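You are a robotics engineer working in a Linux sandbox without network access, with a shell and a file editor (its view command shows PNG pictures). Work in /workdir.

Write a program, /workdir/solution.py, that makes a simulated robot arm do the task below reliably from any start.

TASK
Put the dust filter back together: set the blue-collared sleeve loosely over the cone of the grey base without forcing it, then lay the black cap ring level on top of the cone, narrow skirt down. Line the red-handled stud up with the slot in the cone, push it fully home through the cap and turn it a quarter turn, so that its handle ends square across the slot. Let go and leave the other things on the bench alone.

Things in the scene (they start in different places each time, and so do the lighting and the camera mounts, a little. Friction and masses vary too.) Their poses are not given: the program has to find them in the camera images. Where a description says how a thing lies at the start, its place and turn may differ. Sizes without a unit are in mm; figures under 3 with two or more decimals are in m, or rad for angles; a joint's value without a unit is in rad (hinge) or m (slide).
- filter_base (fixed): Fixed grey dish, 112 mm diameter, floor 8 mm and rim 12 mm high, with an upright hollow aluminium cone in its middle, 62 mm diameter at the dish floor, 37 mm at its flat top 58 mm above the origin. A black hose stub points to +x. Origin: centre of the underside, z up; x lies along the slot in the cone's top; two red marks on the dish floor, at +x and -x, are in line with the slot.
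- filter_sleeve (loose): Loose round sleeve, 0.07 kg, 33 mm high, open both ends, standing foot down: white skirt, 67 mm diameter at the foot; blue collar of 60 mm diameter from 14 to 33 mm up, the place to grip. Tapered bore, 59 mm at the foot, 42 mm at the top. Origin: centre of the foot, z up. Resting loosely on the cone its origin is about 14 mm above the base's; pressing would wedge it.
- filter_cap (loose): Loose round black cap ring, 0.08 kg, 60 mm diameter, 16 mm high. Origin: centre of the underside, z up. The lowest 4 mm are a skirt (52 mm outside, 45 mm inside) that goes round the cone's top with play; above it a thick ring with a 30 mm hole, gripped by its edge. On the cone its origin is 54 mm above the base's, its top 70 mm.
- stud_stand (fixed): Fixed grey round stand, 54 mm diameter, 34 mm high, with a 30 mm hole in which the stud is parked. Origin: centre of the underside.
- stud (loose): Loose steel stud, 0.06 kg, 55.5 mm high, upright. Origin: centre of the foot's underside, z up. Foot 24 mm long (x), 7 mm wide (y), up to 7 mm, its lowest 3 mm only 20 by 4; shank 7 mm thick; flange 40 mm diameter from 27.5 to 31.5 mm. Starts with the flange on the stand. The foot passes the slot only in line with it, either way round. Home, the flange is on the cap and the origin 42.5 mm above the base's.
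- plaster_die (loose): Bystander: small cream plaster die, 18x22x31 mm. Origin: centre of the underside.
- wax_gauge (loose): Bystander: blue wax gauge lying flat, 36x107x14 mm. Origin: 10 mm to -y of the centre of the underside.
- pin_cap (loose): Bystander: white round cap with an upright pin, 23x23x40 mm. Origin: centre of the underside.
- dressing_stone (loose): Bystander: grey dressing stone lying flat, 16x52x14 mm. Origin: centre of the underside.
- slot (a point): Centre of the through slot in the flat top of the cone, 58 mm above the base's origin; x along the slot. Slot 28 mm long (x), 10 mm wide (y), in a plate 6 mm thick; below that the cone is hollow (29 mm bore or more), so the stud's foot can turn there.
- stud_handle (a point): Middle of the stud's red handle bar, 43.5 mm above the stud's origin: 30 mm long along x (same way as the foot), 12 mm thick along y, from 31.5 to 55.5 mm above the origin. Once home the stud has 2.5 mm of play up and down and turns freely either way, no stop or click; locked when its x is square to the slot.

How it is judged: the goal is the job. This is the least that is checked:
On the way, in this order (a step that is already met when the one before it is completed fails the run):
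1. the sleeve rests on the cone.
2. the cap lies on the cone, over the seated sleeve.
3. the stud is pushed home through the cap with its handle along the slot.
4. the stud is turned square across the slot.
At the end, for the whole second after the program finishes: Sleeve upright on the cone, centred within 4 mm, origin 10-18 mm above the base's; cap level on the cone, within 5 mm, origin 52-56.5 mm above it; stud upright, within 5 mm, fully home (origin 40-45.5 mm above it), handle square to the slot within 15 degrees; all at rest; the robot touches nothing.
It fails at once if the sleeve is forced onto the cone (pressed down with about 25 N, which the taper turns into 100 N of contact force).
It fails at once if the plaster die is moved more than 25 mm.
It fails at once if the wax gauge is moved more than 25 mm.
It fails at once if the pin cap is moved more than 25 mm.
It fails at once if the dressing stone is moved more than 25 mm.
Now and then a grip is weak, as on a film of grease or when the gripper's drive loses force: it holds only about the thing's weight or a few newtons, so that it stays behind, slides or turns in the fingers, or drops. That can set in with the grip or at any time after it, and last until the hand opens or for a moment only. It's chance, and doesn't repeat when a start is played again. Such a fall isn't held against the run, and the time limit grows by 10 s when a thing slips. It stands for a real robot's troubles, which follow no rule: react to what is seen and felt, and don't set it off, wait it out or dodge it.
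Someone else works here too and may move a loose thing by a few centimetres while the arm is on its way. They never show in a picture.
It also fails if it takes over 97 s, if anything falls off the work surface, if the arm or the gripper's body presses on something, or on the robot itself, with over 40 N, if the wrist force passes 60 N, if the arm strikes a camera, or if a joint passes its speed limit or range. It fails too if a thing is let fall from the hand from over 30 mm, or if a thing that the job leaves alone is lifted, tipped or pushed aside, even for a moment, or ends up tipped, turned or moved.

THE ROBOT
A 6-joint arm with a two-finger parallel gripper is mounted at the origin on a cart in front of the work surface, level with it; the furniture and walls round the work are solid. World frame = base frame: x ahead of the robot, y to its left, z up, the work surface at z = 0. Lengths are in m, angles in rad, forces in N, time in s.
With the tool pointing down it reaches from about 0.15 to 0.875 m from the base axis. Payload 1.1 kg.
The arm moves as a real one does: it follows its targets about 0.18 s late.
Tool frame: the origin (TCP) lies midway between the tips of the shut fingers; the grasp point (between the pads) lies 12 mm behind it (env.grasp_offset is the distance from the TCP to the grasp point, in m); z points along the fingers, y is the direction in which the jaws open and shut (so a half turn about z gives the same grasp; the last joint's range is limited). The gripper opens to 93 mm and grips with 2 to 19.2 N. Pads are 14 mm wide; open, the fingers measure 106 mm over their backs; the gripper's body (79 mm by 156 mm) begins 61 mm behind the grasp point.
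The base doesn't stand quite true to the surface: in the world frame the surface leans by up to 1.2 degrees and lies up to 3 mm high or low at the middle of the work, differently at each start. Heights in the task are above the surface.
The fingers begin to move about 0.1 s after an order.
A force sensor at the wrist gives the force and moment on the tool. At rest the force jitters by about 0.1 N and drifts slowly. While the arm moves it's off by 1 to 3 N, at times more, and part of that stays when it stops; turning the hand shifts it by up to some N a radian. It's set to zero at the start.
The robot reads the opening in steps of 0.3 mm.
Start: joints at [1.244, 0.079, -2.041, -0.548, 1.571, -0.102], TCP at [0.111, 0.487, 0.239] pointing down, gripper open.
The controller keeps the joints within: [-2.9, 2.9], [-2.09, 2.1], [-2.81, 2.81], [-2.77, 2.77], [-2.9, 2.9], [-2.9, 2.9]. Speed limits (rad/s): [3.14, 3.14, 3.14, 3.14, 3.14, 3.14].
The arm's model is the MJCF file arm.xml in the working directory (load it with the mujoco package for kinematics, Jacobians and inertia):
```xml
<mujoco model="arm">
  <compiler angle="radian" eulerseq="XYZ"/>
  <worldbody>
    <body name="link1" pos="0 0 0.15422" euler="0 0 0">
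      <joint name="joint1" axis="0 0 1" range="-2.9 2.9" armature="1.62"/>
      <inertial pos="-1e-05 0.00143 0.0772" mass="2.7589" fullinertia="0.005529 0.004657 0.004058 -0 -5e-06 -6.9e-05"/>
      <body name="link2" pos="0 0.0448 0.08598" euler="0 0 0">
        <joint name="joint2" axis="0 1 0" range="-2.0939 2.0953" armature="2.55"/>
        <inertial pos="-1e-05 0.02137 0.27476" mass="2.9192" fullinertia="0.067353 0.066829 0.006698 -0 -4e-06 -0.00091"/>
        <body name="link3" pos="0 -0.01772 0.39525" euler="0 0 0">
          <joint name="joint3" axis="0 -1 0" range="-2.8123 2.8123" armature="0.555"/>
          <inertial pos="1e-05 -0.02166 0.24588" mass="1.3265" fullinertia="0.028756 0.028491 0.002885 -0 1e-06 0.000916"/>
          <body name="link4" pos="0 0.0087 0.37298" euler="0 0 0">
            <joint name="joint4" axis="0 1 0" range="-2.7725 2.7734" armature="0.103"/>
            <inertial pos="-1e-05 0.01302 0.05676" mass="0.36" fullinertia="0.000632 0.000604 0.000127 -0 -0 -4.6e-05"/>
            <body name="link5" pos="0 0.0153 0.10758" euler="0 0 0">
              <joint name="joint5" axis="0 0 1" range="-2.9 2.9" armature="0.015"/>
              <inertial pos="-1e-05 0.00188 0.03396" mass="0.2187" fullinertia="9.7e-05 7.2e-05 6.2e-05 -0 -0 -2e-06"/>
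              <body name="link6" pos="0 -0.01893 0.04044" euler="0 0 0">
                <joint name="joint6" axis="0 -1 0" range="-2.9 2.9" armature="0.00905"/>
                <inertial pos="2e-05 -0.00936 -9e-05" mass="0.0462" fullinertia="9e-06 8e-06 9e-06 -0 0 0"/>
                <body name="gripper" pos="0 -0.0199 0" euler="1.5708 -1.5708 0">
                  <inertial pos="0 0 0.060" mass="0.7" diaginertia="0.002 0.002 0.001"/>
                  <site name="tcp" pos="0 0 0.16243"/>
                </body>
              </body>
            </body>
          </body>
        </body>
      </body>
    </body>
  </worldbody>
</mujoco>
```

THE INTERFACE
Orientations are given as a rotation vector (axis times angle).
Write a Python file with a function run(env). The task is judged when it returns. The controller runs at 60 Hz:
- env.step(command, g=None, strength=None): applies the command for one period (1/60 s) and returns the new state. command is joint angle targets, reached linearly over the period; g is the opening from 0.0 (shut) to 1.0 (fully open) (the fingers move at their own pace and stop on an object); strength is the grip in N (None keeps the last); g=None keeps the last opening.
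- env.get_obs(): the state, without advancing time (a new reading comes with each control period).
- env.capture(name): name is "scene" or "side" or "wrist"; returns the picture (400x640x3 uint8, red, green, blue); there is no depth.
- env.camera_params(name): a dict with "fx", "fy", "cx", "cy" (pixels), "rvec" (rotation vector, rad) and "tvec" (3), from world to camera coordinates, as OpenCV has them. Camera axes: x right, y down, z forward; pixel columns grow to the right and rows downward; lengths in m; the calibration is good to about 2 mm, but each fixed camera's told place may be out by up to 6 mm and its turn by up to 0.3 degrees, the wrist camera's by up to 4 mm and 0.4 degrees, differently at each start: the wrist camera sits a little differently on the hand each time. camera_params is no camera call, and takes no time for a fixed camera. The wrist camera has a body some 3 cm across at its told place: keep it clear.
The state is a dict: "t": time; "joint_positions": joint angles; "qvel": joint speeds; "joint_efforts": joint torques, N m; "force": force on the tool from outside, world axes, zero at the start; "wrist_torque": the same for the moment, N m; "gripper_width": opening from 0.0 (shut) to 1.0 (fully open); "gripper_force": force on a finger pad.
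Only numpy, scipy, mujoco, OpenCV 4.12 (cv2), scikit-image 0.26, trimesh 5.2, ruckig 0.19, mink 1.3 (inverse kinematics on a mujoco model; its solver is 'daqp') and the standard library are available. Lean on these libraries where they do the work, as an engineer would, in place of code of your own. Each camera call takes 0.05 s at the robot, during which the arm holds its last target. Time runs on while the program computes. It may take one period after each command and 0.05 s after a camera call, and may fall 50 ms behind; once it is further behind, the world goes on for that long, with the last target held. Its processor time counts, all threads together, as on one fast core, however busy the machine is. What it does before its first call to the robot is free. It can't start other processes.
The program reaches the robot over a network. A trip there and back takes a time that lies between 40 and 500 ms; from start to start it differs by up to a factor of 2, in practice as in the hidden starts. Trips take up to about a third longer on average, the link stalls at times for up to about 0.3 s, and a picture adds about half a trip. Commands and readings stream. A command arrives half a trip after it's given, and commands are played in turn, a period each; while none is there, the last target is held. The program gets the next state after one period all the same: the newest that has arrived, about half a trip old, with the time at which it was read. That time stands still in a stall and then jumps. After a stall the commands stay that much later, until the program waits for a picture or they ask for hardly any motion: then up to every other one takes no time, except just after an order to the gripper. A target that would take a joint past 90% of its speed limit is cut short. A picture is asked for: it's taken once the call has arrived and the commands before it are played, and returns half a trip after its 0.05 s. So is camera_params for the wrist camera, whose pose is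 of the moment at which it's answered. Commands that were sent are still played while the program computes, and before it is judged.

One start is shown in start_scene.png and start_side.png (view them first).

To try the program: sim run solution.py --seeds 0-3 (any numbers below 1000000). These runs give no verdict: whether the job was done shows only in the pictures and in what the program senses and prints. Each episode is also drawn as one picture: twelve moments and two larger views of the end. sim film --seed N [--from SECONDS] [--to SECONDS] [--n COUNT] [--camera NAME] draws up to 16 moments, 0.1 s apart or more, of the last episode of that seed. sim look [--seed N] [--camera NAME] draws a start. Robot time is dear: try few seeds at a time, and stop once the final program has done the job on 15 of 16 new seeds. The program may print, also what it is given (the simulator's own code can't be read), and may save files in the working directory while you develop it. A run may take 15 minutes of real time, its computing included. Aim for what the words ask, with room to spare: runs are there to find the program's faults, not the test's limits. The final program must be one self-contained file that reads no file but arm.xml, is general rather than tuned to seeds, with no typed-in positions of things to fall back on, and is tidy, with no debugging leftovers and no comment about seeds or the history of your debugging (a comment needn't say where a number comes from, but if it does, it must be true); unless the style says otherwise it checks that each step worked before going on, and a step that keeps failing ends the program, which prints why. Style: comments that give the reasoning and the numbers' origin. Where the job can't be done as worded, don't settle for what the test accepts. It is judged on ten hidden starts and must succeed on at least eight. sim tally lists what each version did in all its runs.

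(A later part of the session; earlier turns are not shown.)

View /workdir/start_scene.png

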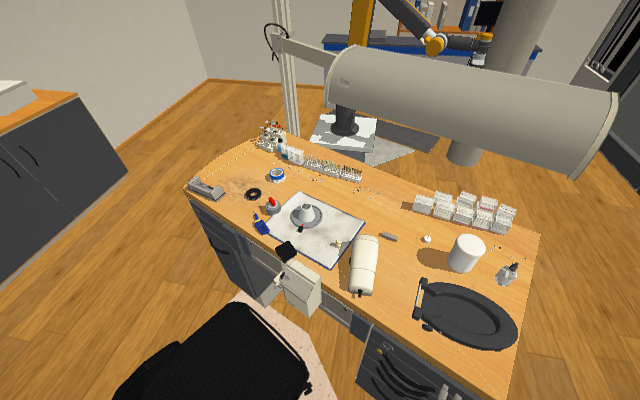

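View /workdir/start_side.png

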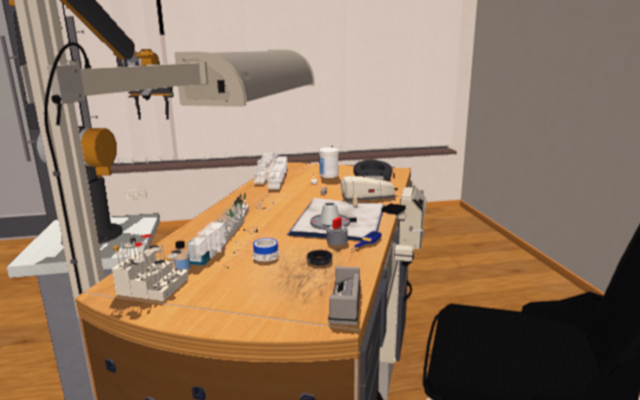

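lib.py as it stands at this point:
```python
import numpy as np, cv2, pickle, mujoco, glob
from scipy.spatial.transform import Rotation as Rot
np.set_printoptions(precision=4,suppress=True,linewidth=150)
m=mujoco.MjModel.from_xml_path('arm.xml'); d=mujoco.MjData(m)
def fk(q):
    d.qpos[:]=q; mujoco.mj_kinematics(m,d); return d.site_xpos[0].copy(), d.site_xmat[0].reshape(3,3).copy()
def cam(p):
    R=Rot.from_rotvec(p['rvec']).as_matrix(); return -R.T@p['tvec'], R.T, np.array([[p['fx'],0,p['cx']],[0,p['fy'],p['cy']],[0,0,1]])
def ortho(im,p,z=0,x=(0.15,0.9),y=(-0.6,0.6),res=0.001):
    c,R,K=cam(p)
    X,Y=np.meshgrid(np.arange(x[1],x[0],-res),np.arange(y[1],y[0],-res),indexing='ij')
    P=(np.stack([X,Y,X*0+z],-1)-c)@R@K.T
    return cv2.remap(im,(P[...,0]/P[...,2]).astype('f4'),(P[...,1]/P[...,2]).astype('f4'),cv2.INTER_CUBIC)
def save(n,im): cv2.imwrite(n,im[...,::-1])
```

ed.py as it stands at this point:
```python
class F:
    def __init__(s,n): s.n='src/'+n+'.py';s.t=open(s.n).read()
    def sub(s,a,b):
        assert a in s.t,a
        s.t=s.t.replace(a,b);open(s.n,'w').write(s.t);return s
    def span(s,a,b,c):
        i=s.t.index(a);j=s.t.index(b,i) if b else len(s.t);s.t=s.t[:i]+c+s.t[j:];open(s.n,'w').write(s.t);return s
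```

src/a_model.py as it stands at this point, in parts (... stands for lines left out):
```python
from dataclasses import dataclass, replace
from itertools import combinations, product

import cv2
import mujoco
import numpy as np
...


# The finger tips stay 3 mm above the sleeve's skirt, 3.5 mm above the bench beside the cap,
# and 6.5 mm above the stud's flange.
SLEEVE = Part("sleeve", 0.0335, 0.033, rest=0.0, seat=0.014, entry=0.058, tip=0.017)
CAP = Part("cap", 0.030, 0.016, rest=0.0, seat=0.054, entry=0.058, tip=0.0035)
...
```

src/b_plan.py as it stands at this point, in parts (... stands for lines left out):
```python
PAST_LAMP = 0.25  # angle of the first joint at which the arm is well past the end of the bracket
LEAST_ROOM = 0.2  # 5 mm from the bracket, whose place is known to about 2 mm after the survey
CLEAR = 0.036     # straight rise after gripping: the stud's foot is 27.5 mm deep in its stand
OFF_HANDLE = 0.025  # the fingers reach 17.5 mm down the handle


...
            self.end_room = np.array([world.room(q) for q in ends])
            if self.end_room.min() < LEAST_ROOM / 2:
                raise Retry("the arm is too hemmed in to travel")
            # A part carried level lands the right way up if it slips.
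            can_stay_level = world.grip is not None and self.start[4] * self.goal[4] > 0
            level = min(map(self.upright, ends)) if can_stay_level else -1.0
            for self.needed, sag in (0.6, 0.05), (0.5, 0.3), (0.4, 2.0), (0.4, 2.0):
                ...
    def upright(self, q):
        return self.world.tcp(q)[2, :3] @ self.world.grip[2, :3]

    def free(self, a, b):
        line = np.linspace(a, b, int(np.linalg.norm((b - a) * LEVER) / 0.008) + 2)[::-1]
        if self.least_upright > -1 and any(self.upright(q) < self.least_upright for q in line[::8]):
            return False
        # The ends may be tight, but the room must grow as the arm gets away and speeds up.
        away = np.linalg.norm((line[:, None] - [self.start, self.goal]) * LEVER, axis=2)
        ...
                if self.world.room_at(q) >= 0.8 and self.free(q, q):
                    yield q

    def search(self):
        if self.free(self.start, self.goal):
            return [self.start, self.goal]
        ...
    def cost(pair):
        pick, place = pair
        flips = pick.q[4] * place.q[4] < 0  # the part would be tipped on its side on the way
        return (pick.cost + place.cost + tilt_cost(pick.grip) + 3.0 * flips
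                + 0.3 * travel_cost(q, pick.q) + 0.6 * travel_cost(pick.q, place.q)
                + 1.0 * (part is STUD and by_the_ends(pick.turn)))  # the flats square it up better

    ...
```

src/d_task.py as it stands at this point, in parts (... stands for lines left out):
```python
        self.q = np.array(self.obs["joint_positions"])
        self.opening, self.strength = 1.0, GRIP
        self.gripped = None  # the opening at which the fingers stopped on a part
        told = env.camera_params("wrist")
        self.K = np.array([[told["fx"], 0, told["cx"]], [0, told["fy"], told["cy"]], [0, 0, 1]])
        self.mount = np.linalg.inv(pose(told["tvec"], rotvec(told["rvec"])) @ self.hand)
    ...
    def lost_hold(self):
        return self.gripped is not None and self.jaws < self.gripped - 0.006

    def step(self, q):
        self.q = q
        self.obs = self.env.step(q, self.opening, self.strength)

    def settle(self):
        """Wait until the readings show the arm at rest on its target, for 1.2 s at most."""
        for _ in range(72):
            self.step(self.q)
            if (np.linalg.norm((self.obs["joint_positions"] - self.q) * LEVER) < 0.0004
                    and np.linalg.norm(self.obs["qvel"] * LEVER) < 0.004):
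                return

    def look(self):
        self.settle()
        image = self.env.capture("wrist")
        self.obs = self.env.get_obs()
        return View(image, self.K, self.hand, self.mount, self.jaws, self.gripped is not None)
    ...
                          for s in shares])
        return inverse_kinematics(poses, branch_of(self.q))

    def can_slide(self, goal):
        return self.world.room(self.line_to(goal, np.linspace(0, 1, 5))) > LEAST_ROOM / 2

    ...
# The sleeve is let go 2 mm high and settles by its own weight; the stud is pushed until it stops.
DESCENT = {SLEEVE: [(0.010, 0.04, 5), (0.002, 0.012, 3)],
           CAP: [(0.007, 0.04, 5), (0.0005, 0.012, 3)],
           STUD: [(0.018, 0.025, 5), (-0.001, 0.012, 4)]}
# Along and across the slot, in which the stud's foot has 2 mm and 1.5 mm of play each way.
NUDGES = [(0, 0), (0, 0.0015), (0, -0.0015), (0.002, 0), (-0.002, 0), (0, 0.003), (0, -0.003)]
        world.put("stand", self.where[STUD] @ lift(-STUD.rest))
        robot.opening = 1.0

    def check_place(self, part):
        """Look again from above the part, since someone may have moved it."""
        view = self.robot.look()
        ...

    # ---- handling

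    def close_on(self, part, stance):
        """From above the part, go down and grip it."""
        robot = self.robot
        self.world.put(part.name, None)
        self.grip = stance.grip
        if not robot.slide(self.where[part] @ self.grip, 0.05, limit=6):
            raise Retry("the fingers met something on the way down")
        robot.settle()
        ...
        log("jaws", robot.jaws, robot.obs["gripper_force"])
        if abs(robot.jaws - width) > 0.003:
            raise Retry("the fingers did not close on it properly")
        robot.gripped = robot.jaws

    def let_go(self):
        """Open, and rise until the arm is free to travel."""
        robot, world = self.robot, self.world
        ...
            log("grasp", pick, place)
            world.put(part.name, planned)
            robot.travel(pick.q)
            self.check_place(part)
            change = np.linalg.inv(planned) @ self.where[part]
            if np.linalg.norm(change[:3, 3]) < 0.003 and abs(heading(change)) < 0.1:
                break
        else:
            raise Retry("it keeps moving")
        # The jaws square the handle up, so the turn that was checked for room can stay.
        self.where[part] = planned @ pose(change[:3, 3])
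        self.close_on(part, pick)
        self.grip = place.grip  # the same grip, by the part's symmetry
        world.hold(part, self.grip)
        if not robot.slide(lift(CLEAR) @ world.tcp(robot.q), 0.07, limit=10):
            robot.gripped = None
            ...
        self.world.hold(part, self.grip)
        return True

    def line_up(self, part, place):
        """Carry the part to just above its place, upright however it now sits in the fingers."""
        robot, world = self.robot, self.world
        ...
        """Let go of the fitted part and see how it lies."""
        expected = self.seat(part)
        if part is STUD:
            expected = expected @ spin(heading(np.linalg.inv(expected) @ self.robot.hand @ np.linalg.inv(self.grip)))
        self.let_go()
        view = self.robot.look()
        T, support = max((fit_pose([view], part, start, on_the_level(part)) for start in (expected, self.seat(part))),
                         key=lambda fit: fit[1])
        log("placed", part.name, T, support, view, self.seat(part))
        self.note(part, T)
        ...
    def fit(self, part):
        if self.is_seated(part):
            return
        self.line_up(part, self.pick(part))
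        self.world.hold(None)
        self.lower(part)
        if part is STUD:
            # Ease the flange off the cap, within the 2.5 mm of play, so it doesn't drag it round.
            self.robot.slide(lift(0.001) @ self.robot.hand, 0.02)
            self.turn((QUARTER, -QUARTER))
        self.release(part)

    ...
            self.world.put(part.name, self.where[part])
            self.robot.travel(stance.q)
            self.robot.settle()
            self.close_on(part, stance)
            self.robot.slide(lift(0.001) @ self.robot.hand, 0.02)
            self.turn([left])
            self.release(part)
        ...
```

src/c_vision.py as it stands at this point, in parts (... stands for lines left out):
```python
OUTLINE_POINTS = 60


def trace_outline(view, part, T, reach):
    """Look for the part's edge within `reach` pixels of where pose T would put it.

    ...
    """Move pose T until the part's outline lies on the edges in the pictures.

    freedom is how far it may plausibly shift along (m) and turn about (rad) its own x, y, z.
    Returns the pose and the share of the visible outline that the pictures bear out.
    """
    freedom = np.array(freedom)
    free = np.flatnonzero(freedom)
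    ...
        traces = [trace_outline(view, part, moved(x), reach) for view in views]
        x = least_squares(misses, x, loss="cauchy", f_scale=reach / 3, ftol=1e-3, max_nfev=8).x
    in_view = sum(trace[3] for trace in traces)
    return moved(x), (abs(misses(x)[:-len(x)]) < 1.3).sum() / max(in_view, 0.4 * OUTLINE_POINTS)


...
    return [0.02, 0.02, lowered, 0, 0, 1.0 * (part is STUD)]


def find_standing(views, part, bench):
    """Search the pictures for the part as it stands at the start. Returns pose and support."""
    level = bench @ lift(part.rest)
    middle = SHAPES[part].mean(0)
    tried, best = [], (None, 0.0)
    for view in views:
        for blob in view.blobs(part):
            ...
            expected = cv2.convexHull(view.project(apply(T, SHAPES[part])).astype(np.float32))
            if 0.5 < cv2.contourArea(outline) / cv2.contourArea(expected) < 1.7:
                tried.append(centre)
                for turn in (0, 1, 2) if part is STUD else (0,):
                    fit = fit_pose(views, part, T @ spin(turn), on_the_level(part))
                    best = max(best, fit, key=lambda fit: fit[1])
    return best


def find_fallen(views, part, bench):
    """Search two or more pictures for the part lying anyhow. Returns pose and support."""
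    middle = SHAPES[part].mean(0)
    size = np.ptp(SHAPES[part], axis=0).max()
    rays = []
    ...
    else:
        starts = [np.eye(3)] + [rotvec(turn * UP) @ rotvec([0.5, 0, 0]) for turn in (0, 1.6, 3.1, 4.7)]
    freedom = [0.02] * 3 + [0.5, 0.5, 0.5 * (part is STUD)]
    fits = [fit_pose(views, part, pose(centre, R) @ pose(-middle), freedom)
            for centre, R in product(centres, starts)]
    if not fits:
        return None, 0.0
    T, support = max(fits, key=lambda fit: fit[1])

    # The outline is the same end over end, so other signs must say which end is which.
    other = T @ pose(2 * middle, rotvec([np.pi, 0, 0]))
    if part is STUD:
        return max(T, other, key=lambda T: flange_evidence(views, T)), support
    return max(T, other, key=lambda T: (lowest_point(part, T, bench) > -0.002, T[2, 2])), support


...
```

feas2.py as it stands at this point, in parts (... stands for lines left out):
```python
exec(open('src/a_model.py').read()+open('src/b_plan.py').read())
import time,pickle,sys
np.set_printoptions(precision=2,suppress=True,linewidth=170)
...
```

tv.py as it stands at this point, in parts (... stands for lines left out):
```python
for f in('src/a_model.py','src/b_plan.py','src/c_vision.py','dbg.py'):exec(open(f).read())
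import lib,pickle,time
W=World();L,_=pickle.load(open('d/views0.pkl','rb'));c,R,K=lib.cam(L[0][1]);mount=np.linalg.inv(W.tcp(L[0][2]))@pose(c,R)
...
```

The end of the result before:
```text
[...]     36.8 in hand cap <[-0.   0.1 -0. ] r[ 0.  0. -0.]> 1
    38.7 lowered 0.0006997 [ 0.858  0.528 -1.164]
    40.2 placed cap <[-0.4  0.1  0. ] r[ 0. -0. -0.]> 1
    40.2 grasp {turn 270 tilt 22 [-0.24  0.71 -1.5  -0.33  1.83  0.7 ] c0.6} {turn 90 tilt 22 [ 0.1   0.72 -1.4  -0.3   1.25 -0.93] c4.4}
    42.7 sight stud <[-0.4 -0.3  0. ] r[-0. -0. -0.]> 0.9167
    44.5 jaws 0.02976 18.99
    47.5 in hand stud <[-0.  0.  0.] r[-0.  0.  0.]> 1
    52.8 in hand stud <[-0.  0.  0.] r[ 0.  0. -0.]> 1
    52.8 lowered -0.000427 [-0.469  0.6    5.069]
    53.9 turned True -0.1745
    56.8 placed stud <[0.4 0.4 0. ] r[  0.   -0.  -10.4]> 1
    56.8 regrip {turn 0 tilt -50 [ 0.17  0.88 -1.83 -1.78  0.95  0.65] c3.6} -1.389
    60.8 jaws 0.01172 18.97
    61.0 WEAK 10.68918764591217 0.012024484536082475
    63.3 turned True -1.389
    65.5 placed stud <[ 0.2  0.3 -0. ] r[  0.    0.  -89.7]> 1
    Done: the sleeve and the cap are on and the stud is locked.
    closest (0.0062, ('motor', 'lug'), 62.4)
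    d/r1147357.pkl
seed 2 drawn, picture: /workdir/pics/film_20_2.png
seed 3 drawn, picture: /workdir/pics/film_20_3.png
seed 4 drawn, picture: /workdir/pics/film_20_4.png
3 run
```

```bash
cd /workdir; python - <<'E'
from lib import *
for k,a,b in(('174783',42.2,44.4),('274817',47.6,53),('1948821',21.8,29),('1147357',60.7,63.6)):
    D=pickle.load(open(f'd/r{k}.pkl','rb'));print(k)
    print(' '.join('%.1f:%.1fN/%.1f'%(o['t'],o['gripper_force'],o['gripper_width']*93) for q,o,g in D['log'][::8] if a<o['t']<b))
D=pickle.load(open('d/r1147357.pkl','rb'))
for q,o,g in D['log'][::12]:
    if 47.4<o['t']<53:print('%.2f'%o['t'],round(fk(q)[0][2]*1e3,1),(fk(o['joint_positions'])[0]-fk(q)[0]).round(4)*1e3,o['force'].round(1))
t=np.array([o['t'] for q,o,g in D['log']]);print((np.diff(t)==0).mean(),np.sort(np.diff(t))[-30:])
E
```

View /workdir/pics/film_20_3.png

```text
174783
42.3:0.0N/19.2 42.5:18.9N/11.7 42.6:5.6N/12.0 42.7:5.1N/12.0 42.9:5.1N/12.0 43.0:5.1N/11.7 43.1:0.0N/1.5 43.3:0.0N/0.6 43.4:0.0N/0.6 43.5:0.0N/0.9 43.7:0.0N/30.4 43.8:0.0N/69.1 43.9:0.0N/91.4 44.1:0.0N/92.9 44.2:0.0N/92.9 44.3:0.0N/92.9
274817
47.7:19.0N/11.7 47.8:19.0N/11.7 48.0:7.0N/12.0 48.1:19.0N/11.7 48.2:19.0N/11.7 48.4:19.0N/11.7 48.5:19.0N/11.7 48.6:19.0N/11.7 48.8:19.0N/11.7 48.9:19.0N/11.7 49.0:19.0N/11.7 49.2:19.0N/11.7 49.3:19.0N/11.7 49.4:19.0N/11.7 49.6:19.0N/11.7 49.7:19.0N/11.7 49.8:19.0N/11.7 50.0:19.0N/11.7 50.1:19.0N/11.7 50.2:19.0N/11.7 50.4:19.0N/11.7 50.5:19.0N/11.7 50.6:19.0N/11.7 50.8:19.0N/11.7 50.9:19.0N/11.7 51.0:19.0N/11.7 51.2:19.0N/11.7 51.3:19.0N/11.7 51.4:19.0N/11.7 51.6:19.0N/11.7 51.7:19.0N/11.7 51.8:19.0N/11.7 52.0:19.0N/11.7 52.3:19.0N/11.7 52.4:19.0N/11.7 52.5:19.0N/11.7 52.7:19.0N/11.7 52.8:19.0N/11.7 52.9:19.0N/11.7
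1948821
21.9:19.0N/60.1 22.1:19.0N/60.1 22.2:19.0N/59.8 22.3:19.0N/59.8 22.5:19.0N/59.8 22.6:19.0N/59.8 22.7:19.0N/59.8 22.9:19.0N/59.8 23.0:19.0N/59.8 23.1:19.0N/59.8 23.3:19.0N/59.8 23.4:19.0N/59.8 23.5:19.0N/59.8 23.7:19.0N/59.8 23.8:19.0N/59.8 23.9:19.0N/59.8 24.1:19.0N/59.8 24.2:19.0N/59.8 24.3:19.0N/59.8 24.5:19.0N/59.8 24.6:19.0N/59.8 24.7:19.0N/59.8 24.9:19.0N/59.8 25.0:19.0N/59.8 25.3:19.0N/59.8 25.5:7.0N/59.8 25.6:7.0N/59.8 25.7:7.0N/59.8 25.9:7.0N/59.8 26.0:7.0N/59.8 26.1:7.0N/59.8 26.3:7.0N/59.8 26.4:7.0N/59.8 26.5:7.0N/59.8 26.7:7.0N/59.8 26.8:7.0N/59.8 26.9:7.0N/59.8 27.1:7.0N/59.8 27.2:7.0N/59.8 27.3:7.0N/59.8 27.5:7.0N/59.8 27.6:7.0N/59.8 27.7:7.0N/59.8 27.9:7.0N/59.8 28.0:7.0N/59.8 28.1:7.0N/59.8 28.3:7.0N/59.8 28.4:7.0N/59.8 28.5:7.0N/59.8 28.7:7.0N/59.8 28.8:7.0N/59.8 28.9:0.0N/74.0
1147357
60.8:19.0N/11.7 60.9:19.0N/11.7 61.1:5.7N/12.0 61.2:5.5N/12.0 61.3:5.5N/12.0 61.5:5.5N/12.0 61.6:19.0N/11.7 61.7:19.0N/11.7 61.9:19.0N/11.7 62.0:19.0N/11.7 62.1:19.0N/11.7 62.3:19.0N/11.7 62.4:19.0N/11.7 62.5:19.0N/11.7 62.7:19.0N/11.7 62.8:19.0N/11.7 62.9:19.0N/11.7 63.1:19.0N/11.7 63.2:19.0N/11.7 63.3:19.0N/11.7 63.5:19.0N/11.7
47.67 122.9 [ 0.  -0.1  0.1] [-0.  -0.1 -0.3]
47.88 119.4 [-0.  -0.   3.5] [ 0.2  0.2 -0.4]
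48.08 114.4 [0.6 0.1 6.2] [ 0.5  0.5 -0.1]
48.27 109.4 [0.2 0.  5.8] [-0.   0.2 -0.6]
48.48 104.5 [0.  0.  5.6] [ 0.9  0.4 -0.5]
48.67 103.3 [-0.  -0.   1.9] [ 0.1  0.1 -0.6]
48.88 101.3 [0.1 0.  2.2] [ 0.5  0.5 -0.3]
49.08 98.9 [0.1 0.  2.7] [ 0.3  0.6 -0.6]
49.27 96.6 [0.  0.  2.7] [ 0.1  0.5 -0.5]
49.48 94.2 [0.  0.  2.7] [ 0.4  0.4 -0.3]
49.67 91.8 [0.  0.  2.7] [ 0.4  0.2 -0.8]
49.88 89.4 [0.  0.  2.7] [ 0.1  0.3 -0.3]
50.08 87.1 [0.  0.  2.7] [ 0.1 -0.  -0.3]
50.27 84.7 [0.  0.  2.6] [-0.1  0.4 -0.5]
50.48 84.4 [-0.  -0.   0.7] [ 0.3  0.3 -0.9]
50.67 84.4 [ 0.3 -0.   0.6] [-0.1  0.2  1. ]
50.88 84.4 [ 0.3 -0.   0.6] [-0.2  0.4  2.1]
51.08 84.4 [ 0.3 -0.   0.6] [-0.3  0.3  3.2]
51.27 84.4 [ 0.4 -0.1  0.6] [-0.2  0.6  4.1]
51.48 84.4 [ 0.4 -0.   0.6] [-0.6  0.7  5. ]
51.67 84.4 [ 0.4 -0.1  0.6] [-0.5  0.5  5. ]
51.88 84.4 [ 0.4 -0.1  0.6] [-0.5  0.6  5.1]
52.08 84.4 [ 0.4 -0.1  0.6] [-0.5  0.5  5. ]
52.27 84.4 [ 0.4 -0.1  0.6] [-0.5  0.5  5. ]
52.48 84.4 [ 0.4 -0.1  0.6] [-0.7  0.6  5. ]
52.67 84.4 [ 0.4 -0.1  0.6] [-0.6  0.6  5. ]
0.006733099919202801 [0.0167 0.0167 0.0167 0.0167 0.0167 0.0167 0.0167 0.0167 0.0167 0.0167 0.0167 0.0167 0.0416 0.15   0.15   0.1583 0.1583 0.1583 0.1583 0.1583 0.1584
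 0.1584 0.1667 0.2084 0.2166 0.2166 0.2333 0.2417 0.4167 1.125 ]
```

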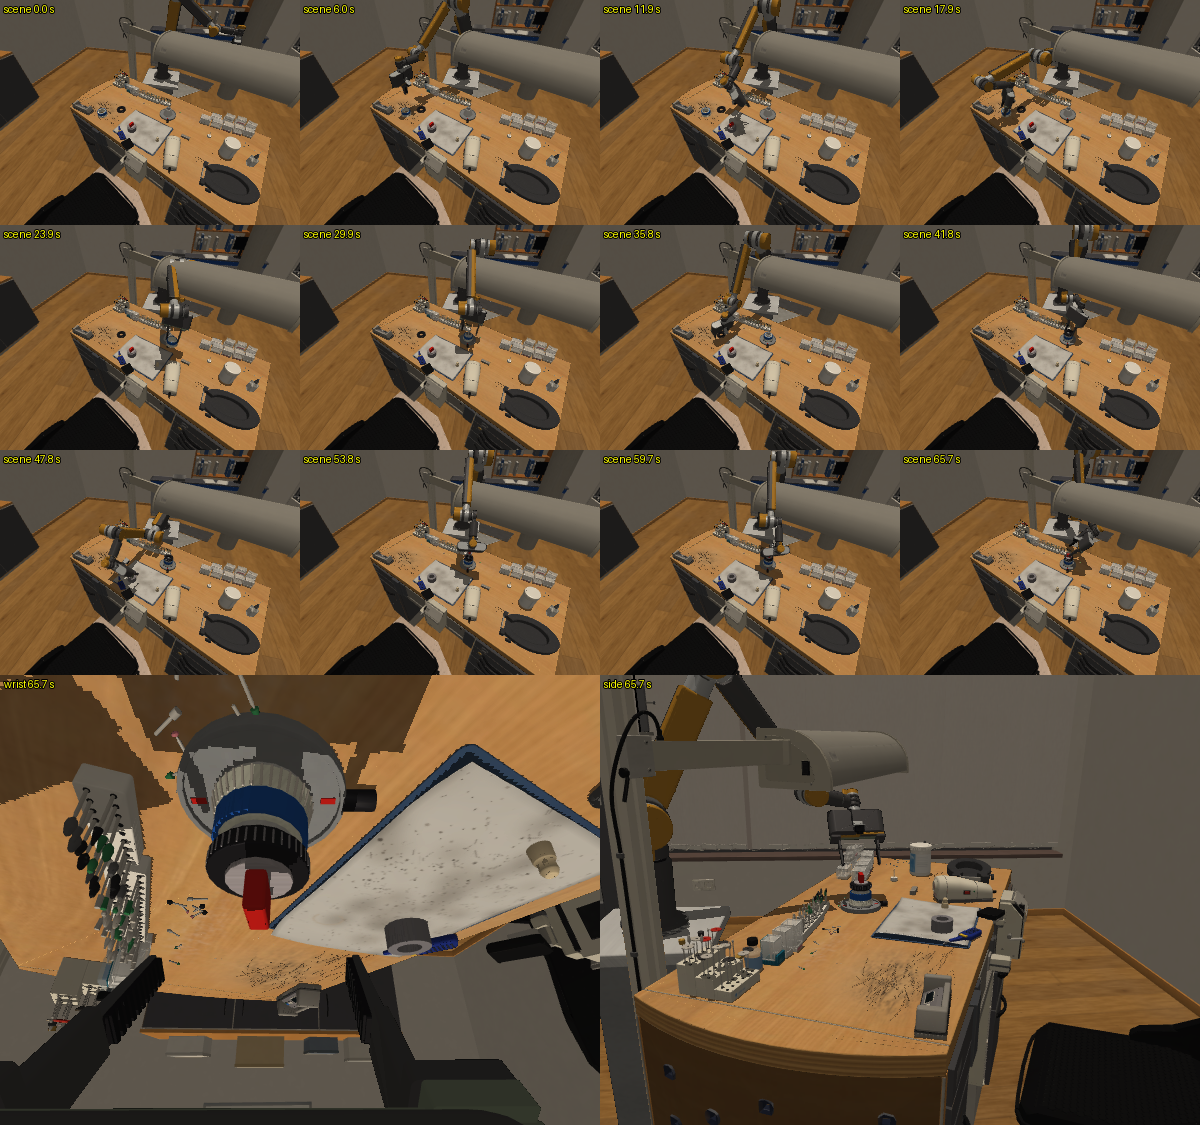

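```bash
cd /workdir; python - <<'E'
from ed import F
F('a_model').sub('tip=0.038','tip=0.0355').sub('6.5 mm above the stud','4 mm above the stud')
f=F('b_plan')
f.sub('reach 17.5 mm','reach 20 mm').sub('OFF_HANDLE = 0.025','OFF_HANDLE = 0.026')
f.sub('''        if self.least_upright > -1 and any(self.upright(q) < self.least_upright for q in line[::8]):
''','''        if self.least_upright > -1 and not all(map(self.could_drop, line[::8])):
''').sub('''    def free(self''','''    def could_drop(self, q):
        """Whether a part that slipped here would land on the bench, the right way up."""
        return self.upright(q) >= self.least_upright and self.world.tcp(q)[:2, 3] @ FAR_EDGE < 0.95

    def free(self''').sub('''            # A part carried level lands the right way up if it slips.
''','')
f.sub('3.0 * flips','4.0 * flips').sub('0.6 * travel_cost(pick.q, place.q)','travel_cost(pick.q, place.q)')
F('a_model').sub('MAT = (',"FAR_EDGE = np.array([0.918, -0.397]) / 0.767  # (x, y) @ FAR_EDGE is 1 along the bench's far edge\nMAT = (")
f=F('d_task')
f.sub('''        told = env''','''        self.faltered = False  # whether the grip has been weak since the part was last looked at
        told = env''')
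f.sub('''    def step(self, q):''','''    @property
    def weak(self):
        return self.gripped is not None and self.obs["gripper_force"] < 0.6 * self.strength

    def step(self, q):''').sub('''self.opening, self.strength)
''','''self.opening, self.strength)
        self.faltered |= self.weak
''')
f.span('    def settle','    def look','''    def settle(self):
        """Wait until the readings show the arm at rest: on its target, or held off it by contact."""
        began = self.obs["t"]
        for _ in range(90):
            self.step(self.q)
            off = np.linalg.norm((self.obs["joint_positions"] - self.q) * LEVER)
            if (np.linalg.norm(self.obs["qvel"] * LEVER) < 0.004
                    and (off < 0.0004 or self.obs["t"] - began > 0.5)):
                return

''')
f.span('    def can_slide','    def slide','')
f.span('    def check_place','    def search','''    def check_places(self, part):
        """Look again from above the part, since someone may have moved it or its neighbour."""
        view = self.robot.look()
        for thing in (CAP, SLEEVE) if part is SLEEVE else (part,):
            fit = fit_pose([view], thing, self.where[thing], on_the_level(thing))
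            if fit.support < CLEARLY_SEEN:
                moved = find_standing([view], thing, self.bench)
                if moved.support >= CLEARLY_SEEN and np.linalg.norm((moved.T - fit.T)[:3, 3]) < 0.08:
                    fit = moved
            log("sight", thing.name, *fit, view, self.where[thing])
            if fit.support >= (SEEN if thing is part else CLEARLY_SEEN):
                self.note(thing, fit.T)
            elif thing is part:
                raise Retry("it is not where it was")

''')
f.sub('self.grip, 0.05, limit=6','self.grip, 0.04, limit=6')
f.span('    def let_go','    def pick','''    def rise(self):
        """Go straight up as far as there is room, and further while still among other things."""
        robot, world = self.robot, self.world
        here = world.tcp(robot.q)
        for height in CLEAR, OFF_HANDLE, 0.05, 0.07:
            if world.room(robot.line_to(lift(height) @ here, [1])) > LEAST_ROOM / 2:
                return robot.slide(lift(height) @ here, 0.08, limit=10)
        return False

    def let_go(self):
        self.world.hold(None)
        self.robot.set_jaws(1)
        self.rise()

''')
f.span('            self.check_place(part)','        else:\n            raise Retry("it keeps','''            self.check_places(part)
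            change = np.linalg.inv(planned) @ self.where[part]
            # The jaws square the handle up, so the turn that was checked for room can stay.
            aim = planned @ pose(change[:3, 3])
            world.put(part.name, None)
            if (np.linalg.norm(change[:3, 3]) < 0.004 and abs(heading(change)) < 0.1
                    and world.room(robot.line_to(aim @ pick.grip, [0.5, 1])) > 0.75 * LEAST_ROOM):
                break
''')
f.span("        # The jaws square the handle up, so the turn that was checked for room can stay.\n        self.where",'    def line_up','''        self.close_on(part, aim, pick)
        self.grip = place.grip  # the same grip, by the part's symmetry
        world.hold(part, self.grip)
        if robot.weak or not self.rise() or robot.weak:
            robot.slide(aim @ pick.grip, 0.04, limit=4)
            robot.gripped = None
            raise Retry("it was not held firmly, and was put back")
        return place

    def check_grip(self, part):
        """See whether the part has slid or swung in the fingers. If so, take that in and say so."""
        robot = self.robot
        view = robot.look()
        if robot.lost_hold:
            raise Retry("it slipped out of the fingers")
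        felt, robot.faltered = robot.faltered, False
        expected = view.hand @ np.linalg.inv(self.grip)
        unmoved = fit_pose([view], part, expected, [0.0001] * 3 + [0] * 3, reaches=(3, 3))
        log("in hand", part.name, *unmoved, view, expected)
        if unmoved.support >= CLEARLY_SEEN and not felt:
            return False
        # One picture tells little about depth, so the fit leans on the physics: a part slides
        # downward far more readily than sideways, and can only swing about the jaws' axis.
        across = abs(self.grip[:3, 1]) > 0.7
        moved = best_fit(fit_pose([view], part, expected @ lift(-drop), [0.0003, 0.0003, 0.01, *swing * across])
                         for drop, swing in ((0, 0.01), (0.008, 0.01)))
        if moved.support < CLEARLY_SEEN:
            moved = fit_pose([view], part, moved.T, [0.002, 0.002, 0.01, *0.3 * across], (20, 12, 8, 4, 3))
        log("in hand2", part.name, *moved, view, expected)
        if moved.support < max(SEEN, unmoved.support + (-0.05 if felt else 0.15)):
            return False
        self.grip = np.linalg.inv(moved.T) @ view.hand
        return True

''')
f.sub('def close_on(self, part, stance)','def close_on(self, part, T, stance)').sub('robot.slide(self.where[part] @ self.grip','robot.slide(T @ self.grip').sub('self.close_on(part, stance)','self.close_on(part, self.where[part], stance)').sub('From above the part, go','From above the part at T, go')
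f.sub("        robot.gripped = robot.jaws\n","        robot.gripped, robot.faltered = robot.jaws, False\n")
f.span('    def line_up','    def turn','''    def held_pose(self):
        return self.robot.hand @ np.linalg.inv(self.grip)

    def line_up(self, part, seat):
        """Bring a part that has shifted in the fingers upright over its seat. Returns the seat,
        which is turned if the arm has no room to do it from the side it is on."""
        robot, world = self.robot, self.world
        options = stances(world, seat, hand_turns(part)[::2], self.grip, hover(part))
        if not options:
            raise Failed(f"the {part.name} has swung too far in the fingers to be fitted")
        best = min(options, key=lambda option: option.cost + 5 * travel_cost(robot.q, option.q))
        if travel_time(robot.q, best.q) < 0.1:
            robot.follow([robot.q, best.q])
        else:
            world.hold(part, self.grip)
            self.rise()
            robot.travel(best.q)
            world.hold(None)
        robot.settle()
        return seat @ spin(best.turn)

    def lower(self, part, seat):
        """Feel the part down onto its seat; where it is blocked, try a little to one side."""
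        robot = self.robot

        def height():
            return (np.linalg.inv(seat) @ self.held_pose())[2, 3]

        shifted = self.check_grip(part)
        for nudge in NUDGES:
            if shifted:
                seat = self.line_up(part, seat)
            aim = seat @ pose(seat[:3, :3].T @ self.base[:3, :2] @ nudge)
            robot.strength = LIGHT_GRIP if part is SLEEVE else GRIP
            if any(nudge):
                robot.slide(aim @ lift(height()) @ self.grip, 0.02)
            for level, speed, limit in DESCENT[part]:
                if level < height() and not robot.slide(aim @ lift(level) @ self.grip, speed, limit):
                    break
            # A blocked stud may slide up in a weak grip, and the hand go down as if it were in.
            if part is STUD or robot.faltered:
                shifted = self.check_grip(part)
            else:
                robot.settle()
                shifted = False
            log("lowered", height(), robot.obs["force"])
            if height() < DOWN[part]:
                return
            robot.slide(lift(hover(part) - height() if shifted else 0.006) @ robot.hand, 0.05)
            robot.settle()
        raise Failed(f"the {part.name} does not go down onto its seat")

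''')
f.sub('self.robot.hand @ np.linalg.inv(self.grip)))','self.held_pose()))')
f.sub('''        self.line_up(part, self.pick(part))
        self.world.hold(None)
        self.lower(part)
''','''        place = self.pick(part)
        self.robot.travel(place.q)
        self.world.hold(None)  # from here on it is meant to touch
        self.lower(part, self.seat(part) @ place.grip @ np.linalg.inv(self.grip))
''')
f.sub('''        self.grip = place.grip  # the same grip, by the part's symmetry
''','''        if part is not STUD:  # a ring's turn means nothing, so its frame is turned with the jaws
            self.grip = spin(-pick.turn) @ self.grip
''')
f.sub('(-0.001, 0.012, 4)]}','''(-0.005, 0.012, 3)]}
# A part is down when it is this near its seat. Blocked, it would be 44, 4 or at least 12.5 mm high.
DOWN = {SLEEVE: 0.008, CAP: 0.0032, STUD: 0.007}''')
f.sub('lift(0.001) @ self.robot.hand, 0.02)\n            self.turn((Q','lift(0.0012) @ self.robot.hand, 0.02)\n            self.turn((Q')
f.sub('max(fits, key=lambda fit: fit[1])','best_fit(fits)').sub('''max((fit_pose([view], part, start, on_the_level(part)) for start in (expected, self.seat(part))),
                         key=lambda fit: fit[1])''','''best_fit(fit_pose([view], part, expected @ spin(turn), on_the_level(part))
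                              for turn in start_turns(part))''')
f=F('c_vision')
f.sub('def trace_outline','''class Fit(NamedTuple):
    T: np.ndarray
    support: float  # the share of the visible outline that the pictures bear out


def best_fit(fits):
    return max(fits, key=lambda fit: fit.support, default=Fit(None, 0.0))


def trace_outline''').sub("    Returns the pose and the share of the visible outline that the pictures bear out.\n","")
f.sub("return moved(x), (abs(misses(x)[:-len(x)]) < 1.3).sum() / max(in_view, 0.4 * OUTLINE_POINTS)","on_edge = (abs(misses(x)[:-len(x)]) < 1.3).sum()\n    return Fit(moved(x), on_edge / max(in_view, 0.4 * OUTLINE_POINTS))")
f.sub('def find_standing','''def start_turns(part):
    """Turns to start a fit from, so that one is within 0.6 rad of the handle's."""
    return (0, 1, 2) if part is STUD else (0,)


def find_standing''').sub(' Returns pose and support.','').sub('tried, best = [], (None, 0.0)','tried, fits = [], []')
f.span('                for turn in (0, 1, 2) if part is STUD','\n\ndef find_fallen','''                fits += [fit_pose(views, part, T @ spin(turn), on_the_level(part))
                         for turn in start_turns(part)]
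    return best_fit(fits)
''')
f.span('    fits = [fit_pose(views, part, pose(centre, R)','    # The outline is the same','''    T, support = best_fit(fit_pose(views, part, pose(centre, R) @ pose(-middle), freedom)
                          for centre, R in product(centres, starts))
    if T is None:
        return Fit(None, 0.0)

''').sub('return max(T, other, key=lambda T: flange_evidence(views, T)), support','return Fit(max(T, other, key=lambda T: flange_evidence(views, T)), support)').sub('return max(T, other, key=lambda T: (lowest_point(part, T, bench) > -0.002, T[2, 2])), support','return Fit(max(T, other, key=lambda T: (lowest_point(part, T, bench) > -0.002, T[2, 2])), support)')
F('a_model').sub('combinations, product\n','combinations, product\nfrom typing import NamedTuple\n')
E
python feas2.py | grep -E "FAIL|NOG|\*"
python - <<'E'
import sys,pickle
for f in('src/a_model.py','src/b_plan.py','src/c_vision.py','dbg.py'):exec(open(f).read())
import lib
o=[]
def draw(v,b,im):
    for n,(x,y,t,l,w,z0,z1) in {**FURNITURE,'mat':MAT}.items():
        if z1>.3 and v.jaws:continue
        C=np.array(list(product((-l,l),(-w,w),(max(z0,0),min(z1,.6)))));P=apply(b@pose([x,y,0])@spin(t),C)
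        if apply(np.linalg.inv(v.camera),P)[:,2].min()<.03:continue
        p=v.project(P).round().astype(int)
        for i,j in combinations(range(8),2):
            if bin(i^j).count('1')==1:cv2.line(im,tuple(p[i]),tuple(p[j]),(0,255,0))
    o.append(im)
for k,I in(('1823598',(0,1,2,4,7)),('1147357',(10,13))):
    D=pickle.load(open(f'd/r{k}.pkl','rb'))
    for i in I: v=replace(View(*D['views'][i]),mount=D['mount']);draw(v,D['places']['bench'],v.image.copy())
D=pickle.load(open('d/p130575.pkl','rb'));b=pickle.load(open('d/r174783.pkl','rb'))['places']['bench']
for n in('scene','side'):
    c,R,K=lib.cam(D[n][1]);draw(View(D[n][0],K,pose(c,R),pose(),0),b,D[n][0].copy())
cv2.imwrite('b.png',np.vstack([np.hstack(o[i:i+3]) for i in(0,3,6)])[...,::-1])
E
```

View /workdir/b.png

```text
9  | -45 ++++ c0.5,0.4 (0.26) 1/0.5/0.00 3/3.1/0.03 | -35 -+-+ c0.0,0.0 (0.17) 3/4.0/0.04 3/2.8/0.83** |  52 +-+- c0.3,2.3 (0.09) 2/1.9/0.05 2/1.0/0.02
20  | -22 ++++ c0.5,0.2 (0.27) 1/0.8/0.00 2/1.2/0.02 | -45 -+-+ c0.4,0.0 (0.25) 4/4.3/0.08 4/3.7/0.60* |  22 -+++ c0.5,2.2 (0.05) 3/3.0/0.03 4/4.8/0.05
22  |  47 +++- c0.1,0.2 (0.17) 1/1.6/0.00 3/2.7/0.04 | -22 ++++ c0.1,0.7 (0.19) 3/4.6/0.06 1/1.0/0.00 NOGRASP[ 0.22 -0.27]
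28  | -25 -+-+ c0.1,0.0 (0.28) 4/4.5/0.04 6/6.4/0.57* |  27 -+-+ c0.3,0.0 (0.19) 2/1.8/0.01 2/1.1/0.01 | -47 +-++ c0.1,0.0 (0.12) 2/2.2/0.02 2/2.6/0.02
42  | -50 -+-+ c0.6,0.4 (0.19) 3/4.1/0.06 5/4.6/0.39* | -37 ++++ c1.6,0.5 (0.30) 3/3.3/0.07 2/1.3/0.07 |  27 ++++ c0.8,0.2 (0.10) 2/1.5/0.02 2/1.1/0.01
49  | -50 -+-+ c0.1,0.3 (0.17) 4/5.0/0.05 4/3.3/0.07 |  25 ++++ c0.0,0.0 (0.24) 3/2.8/0.04 1/0.7/0.00 NOGRASP[0.4  0.01]
```

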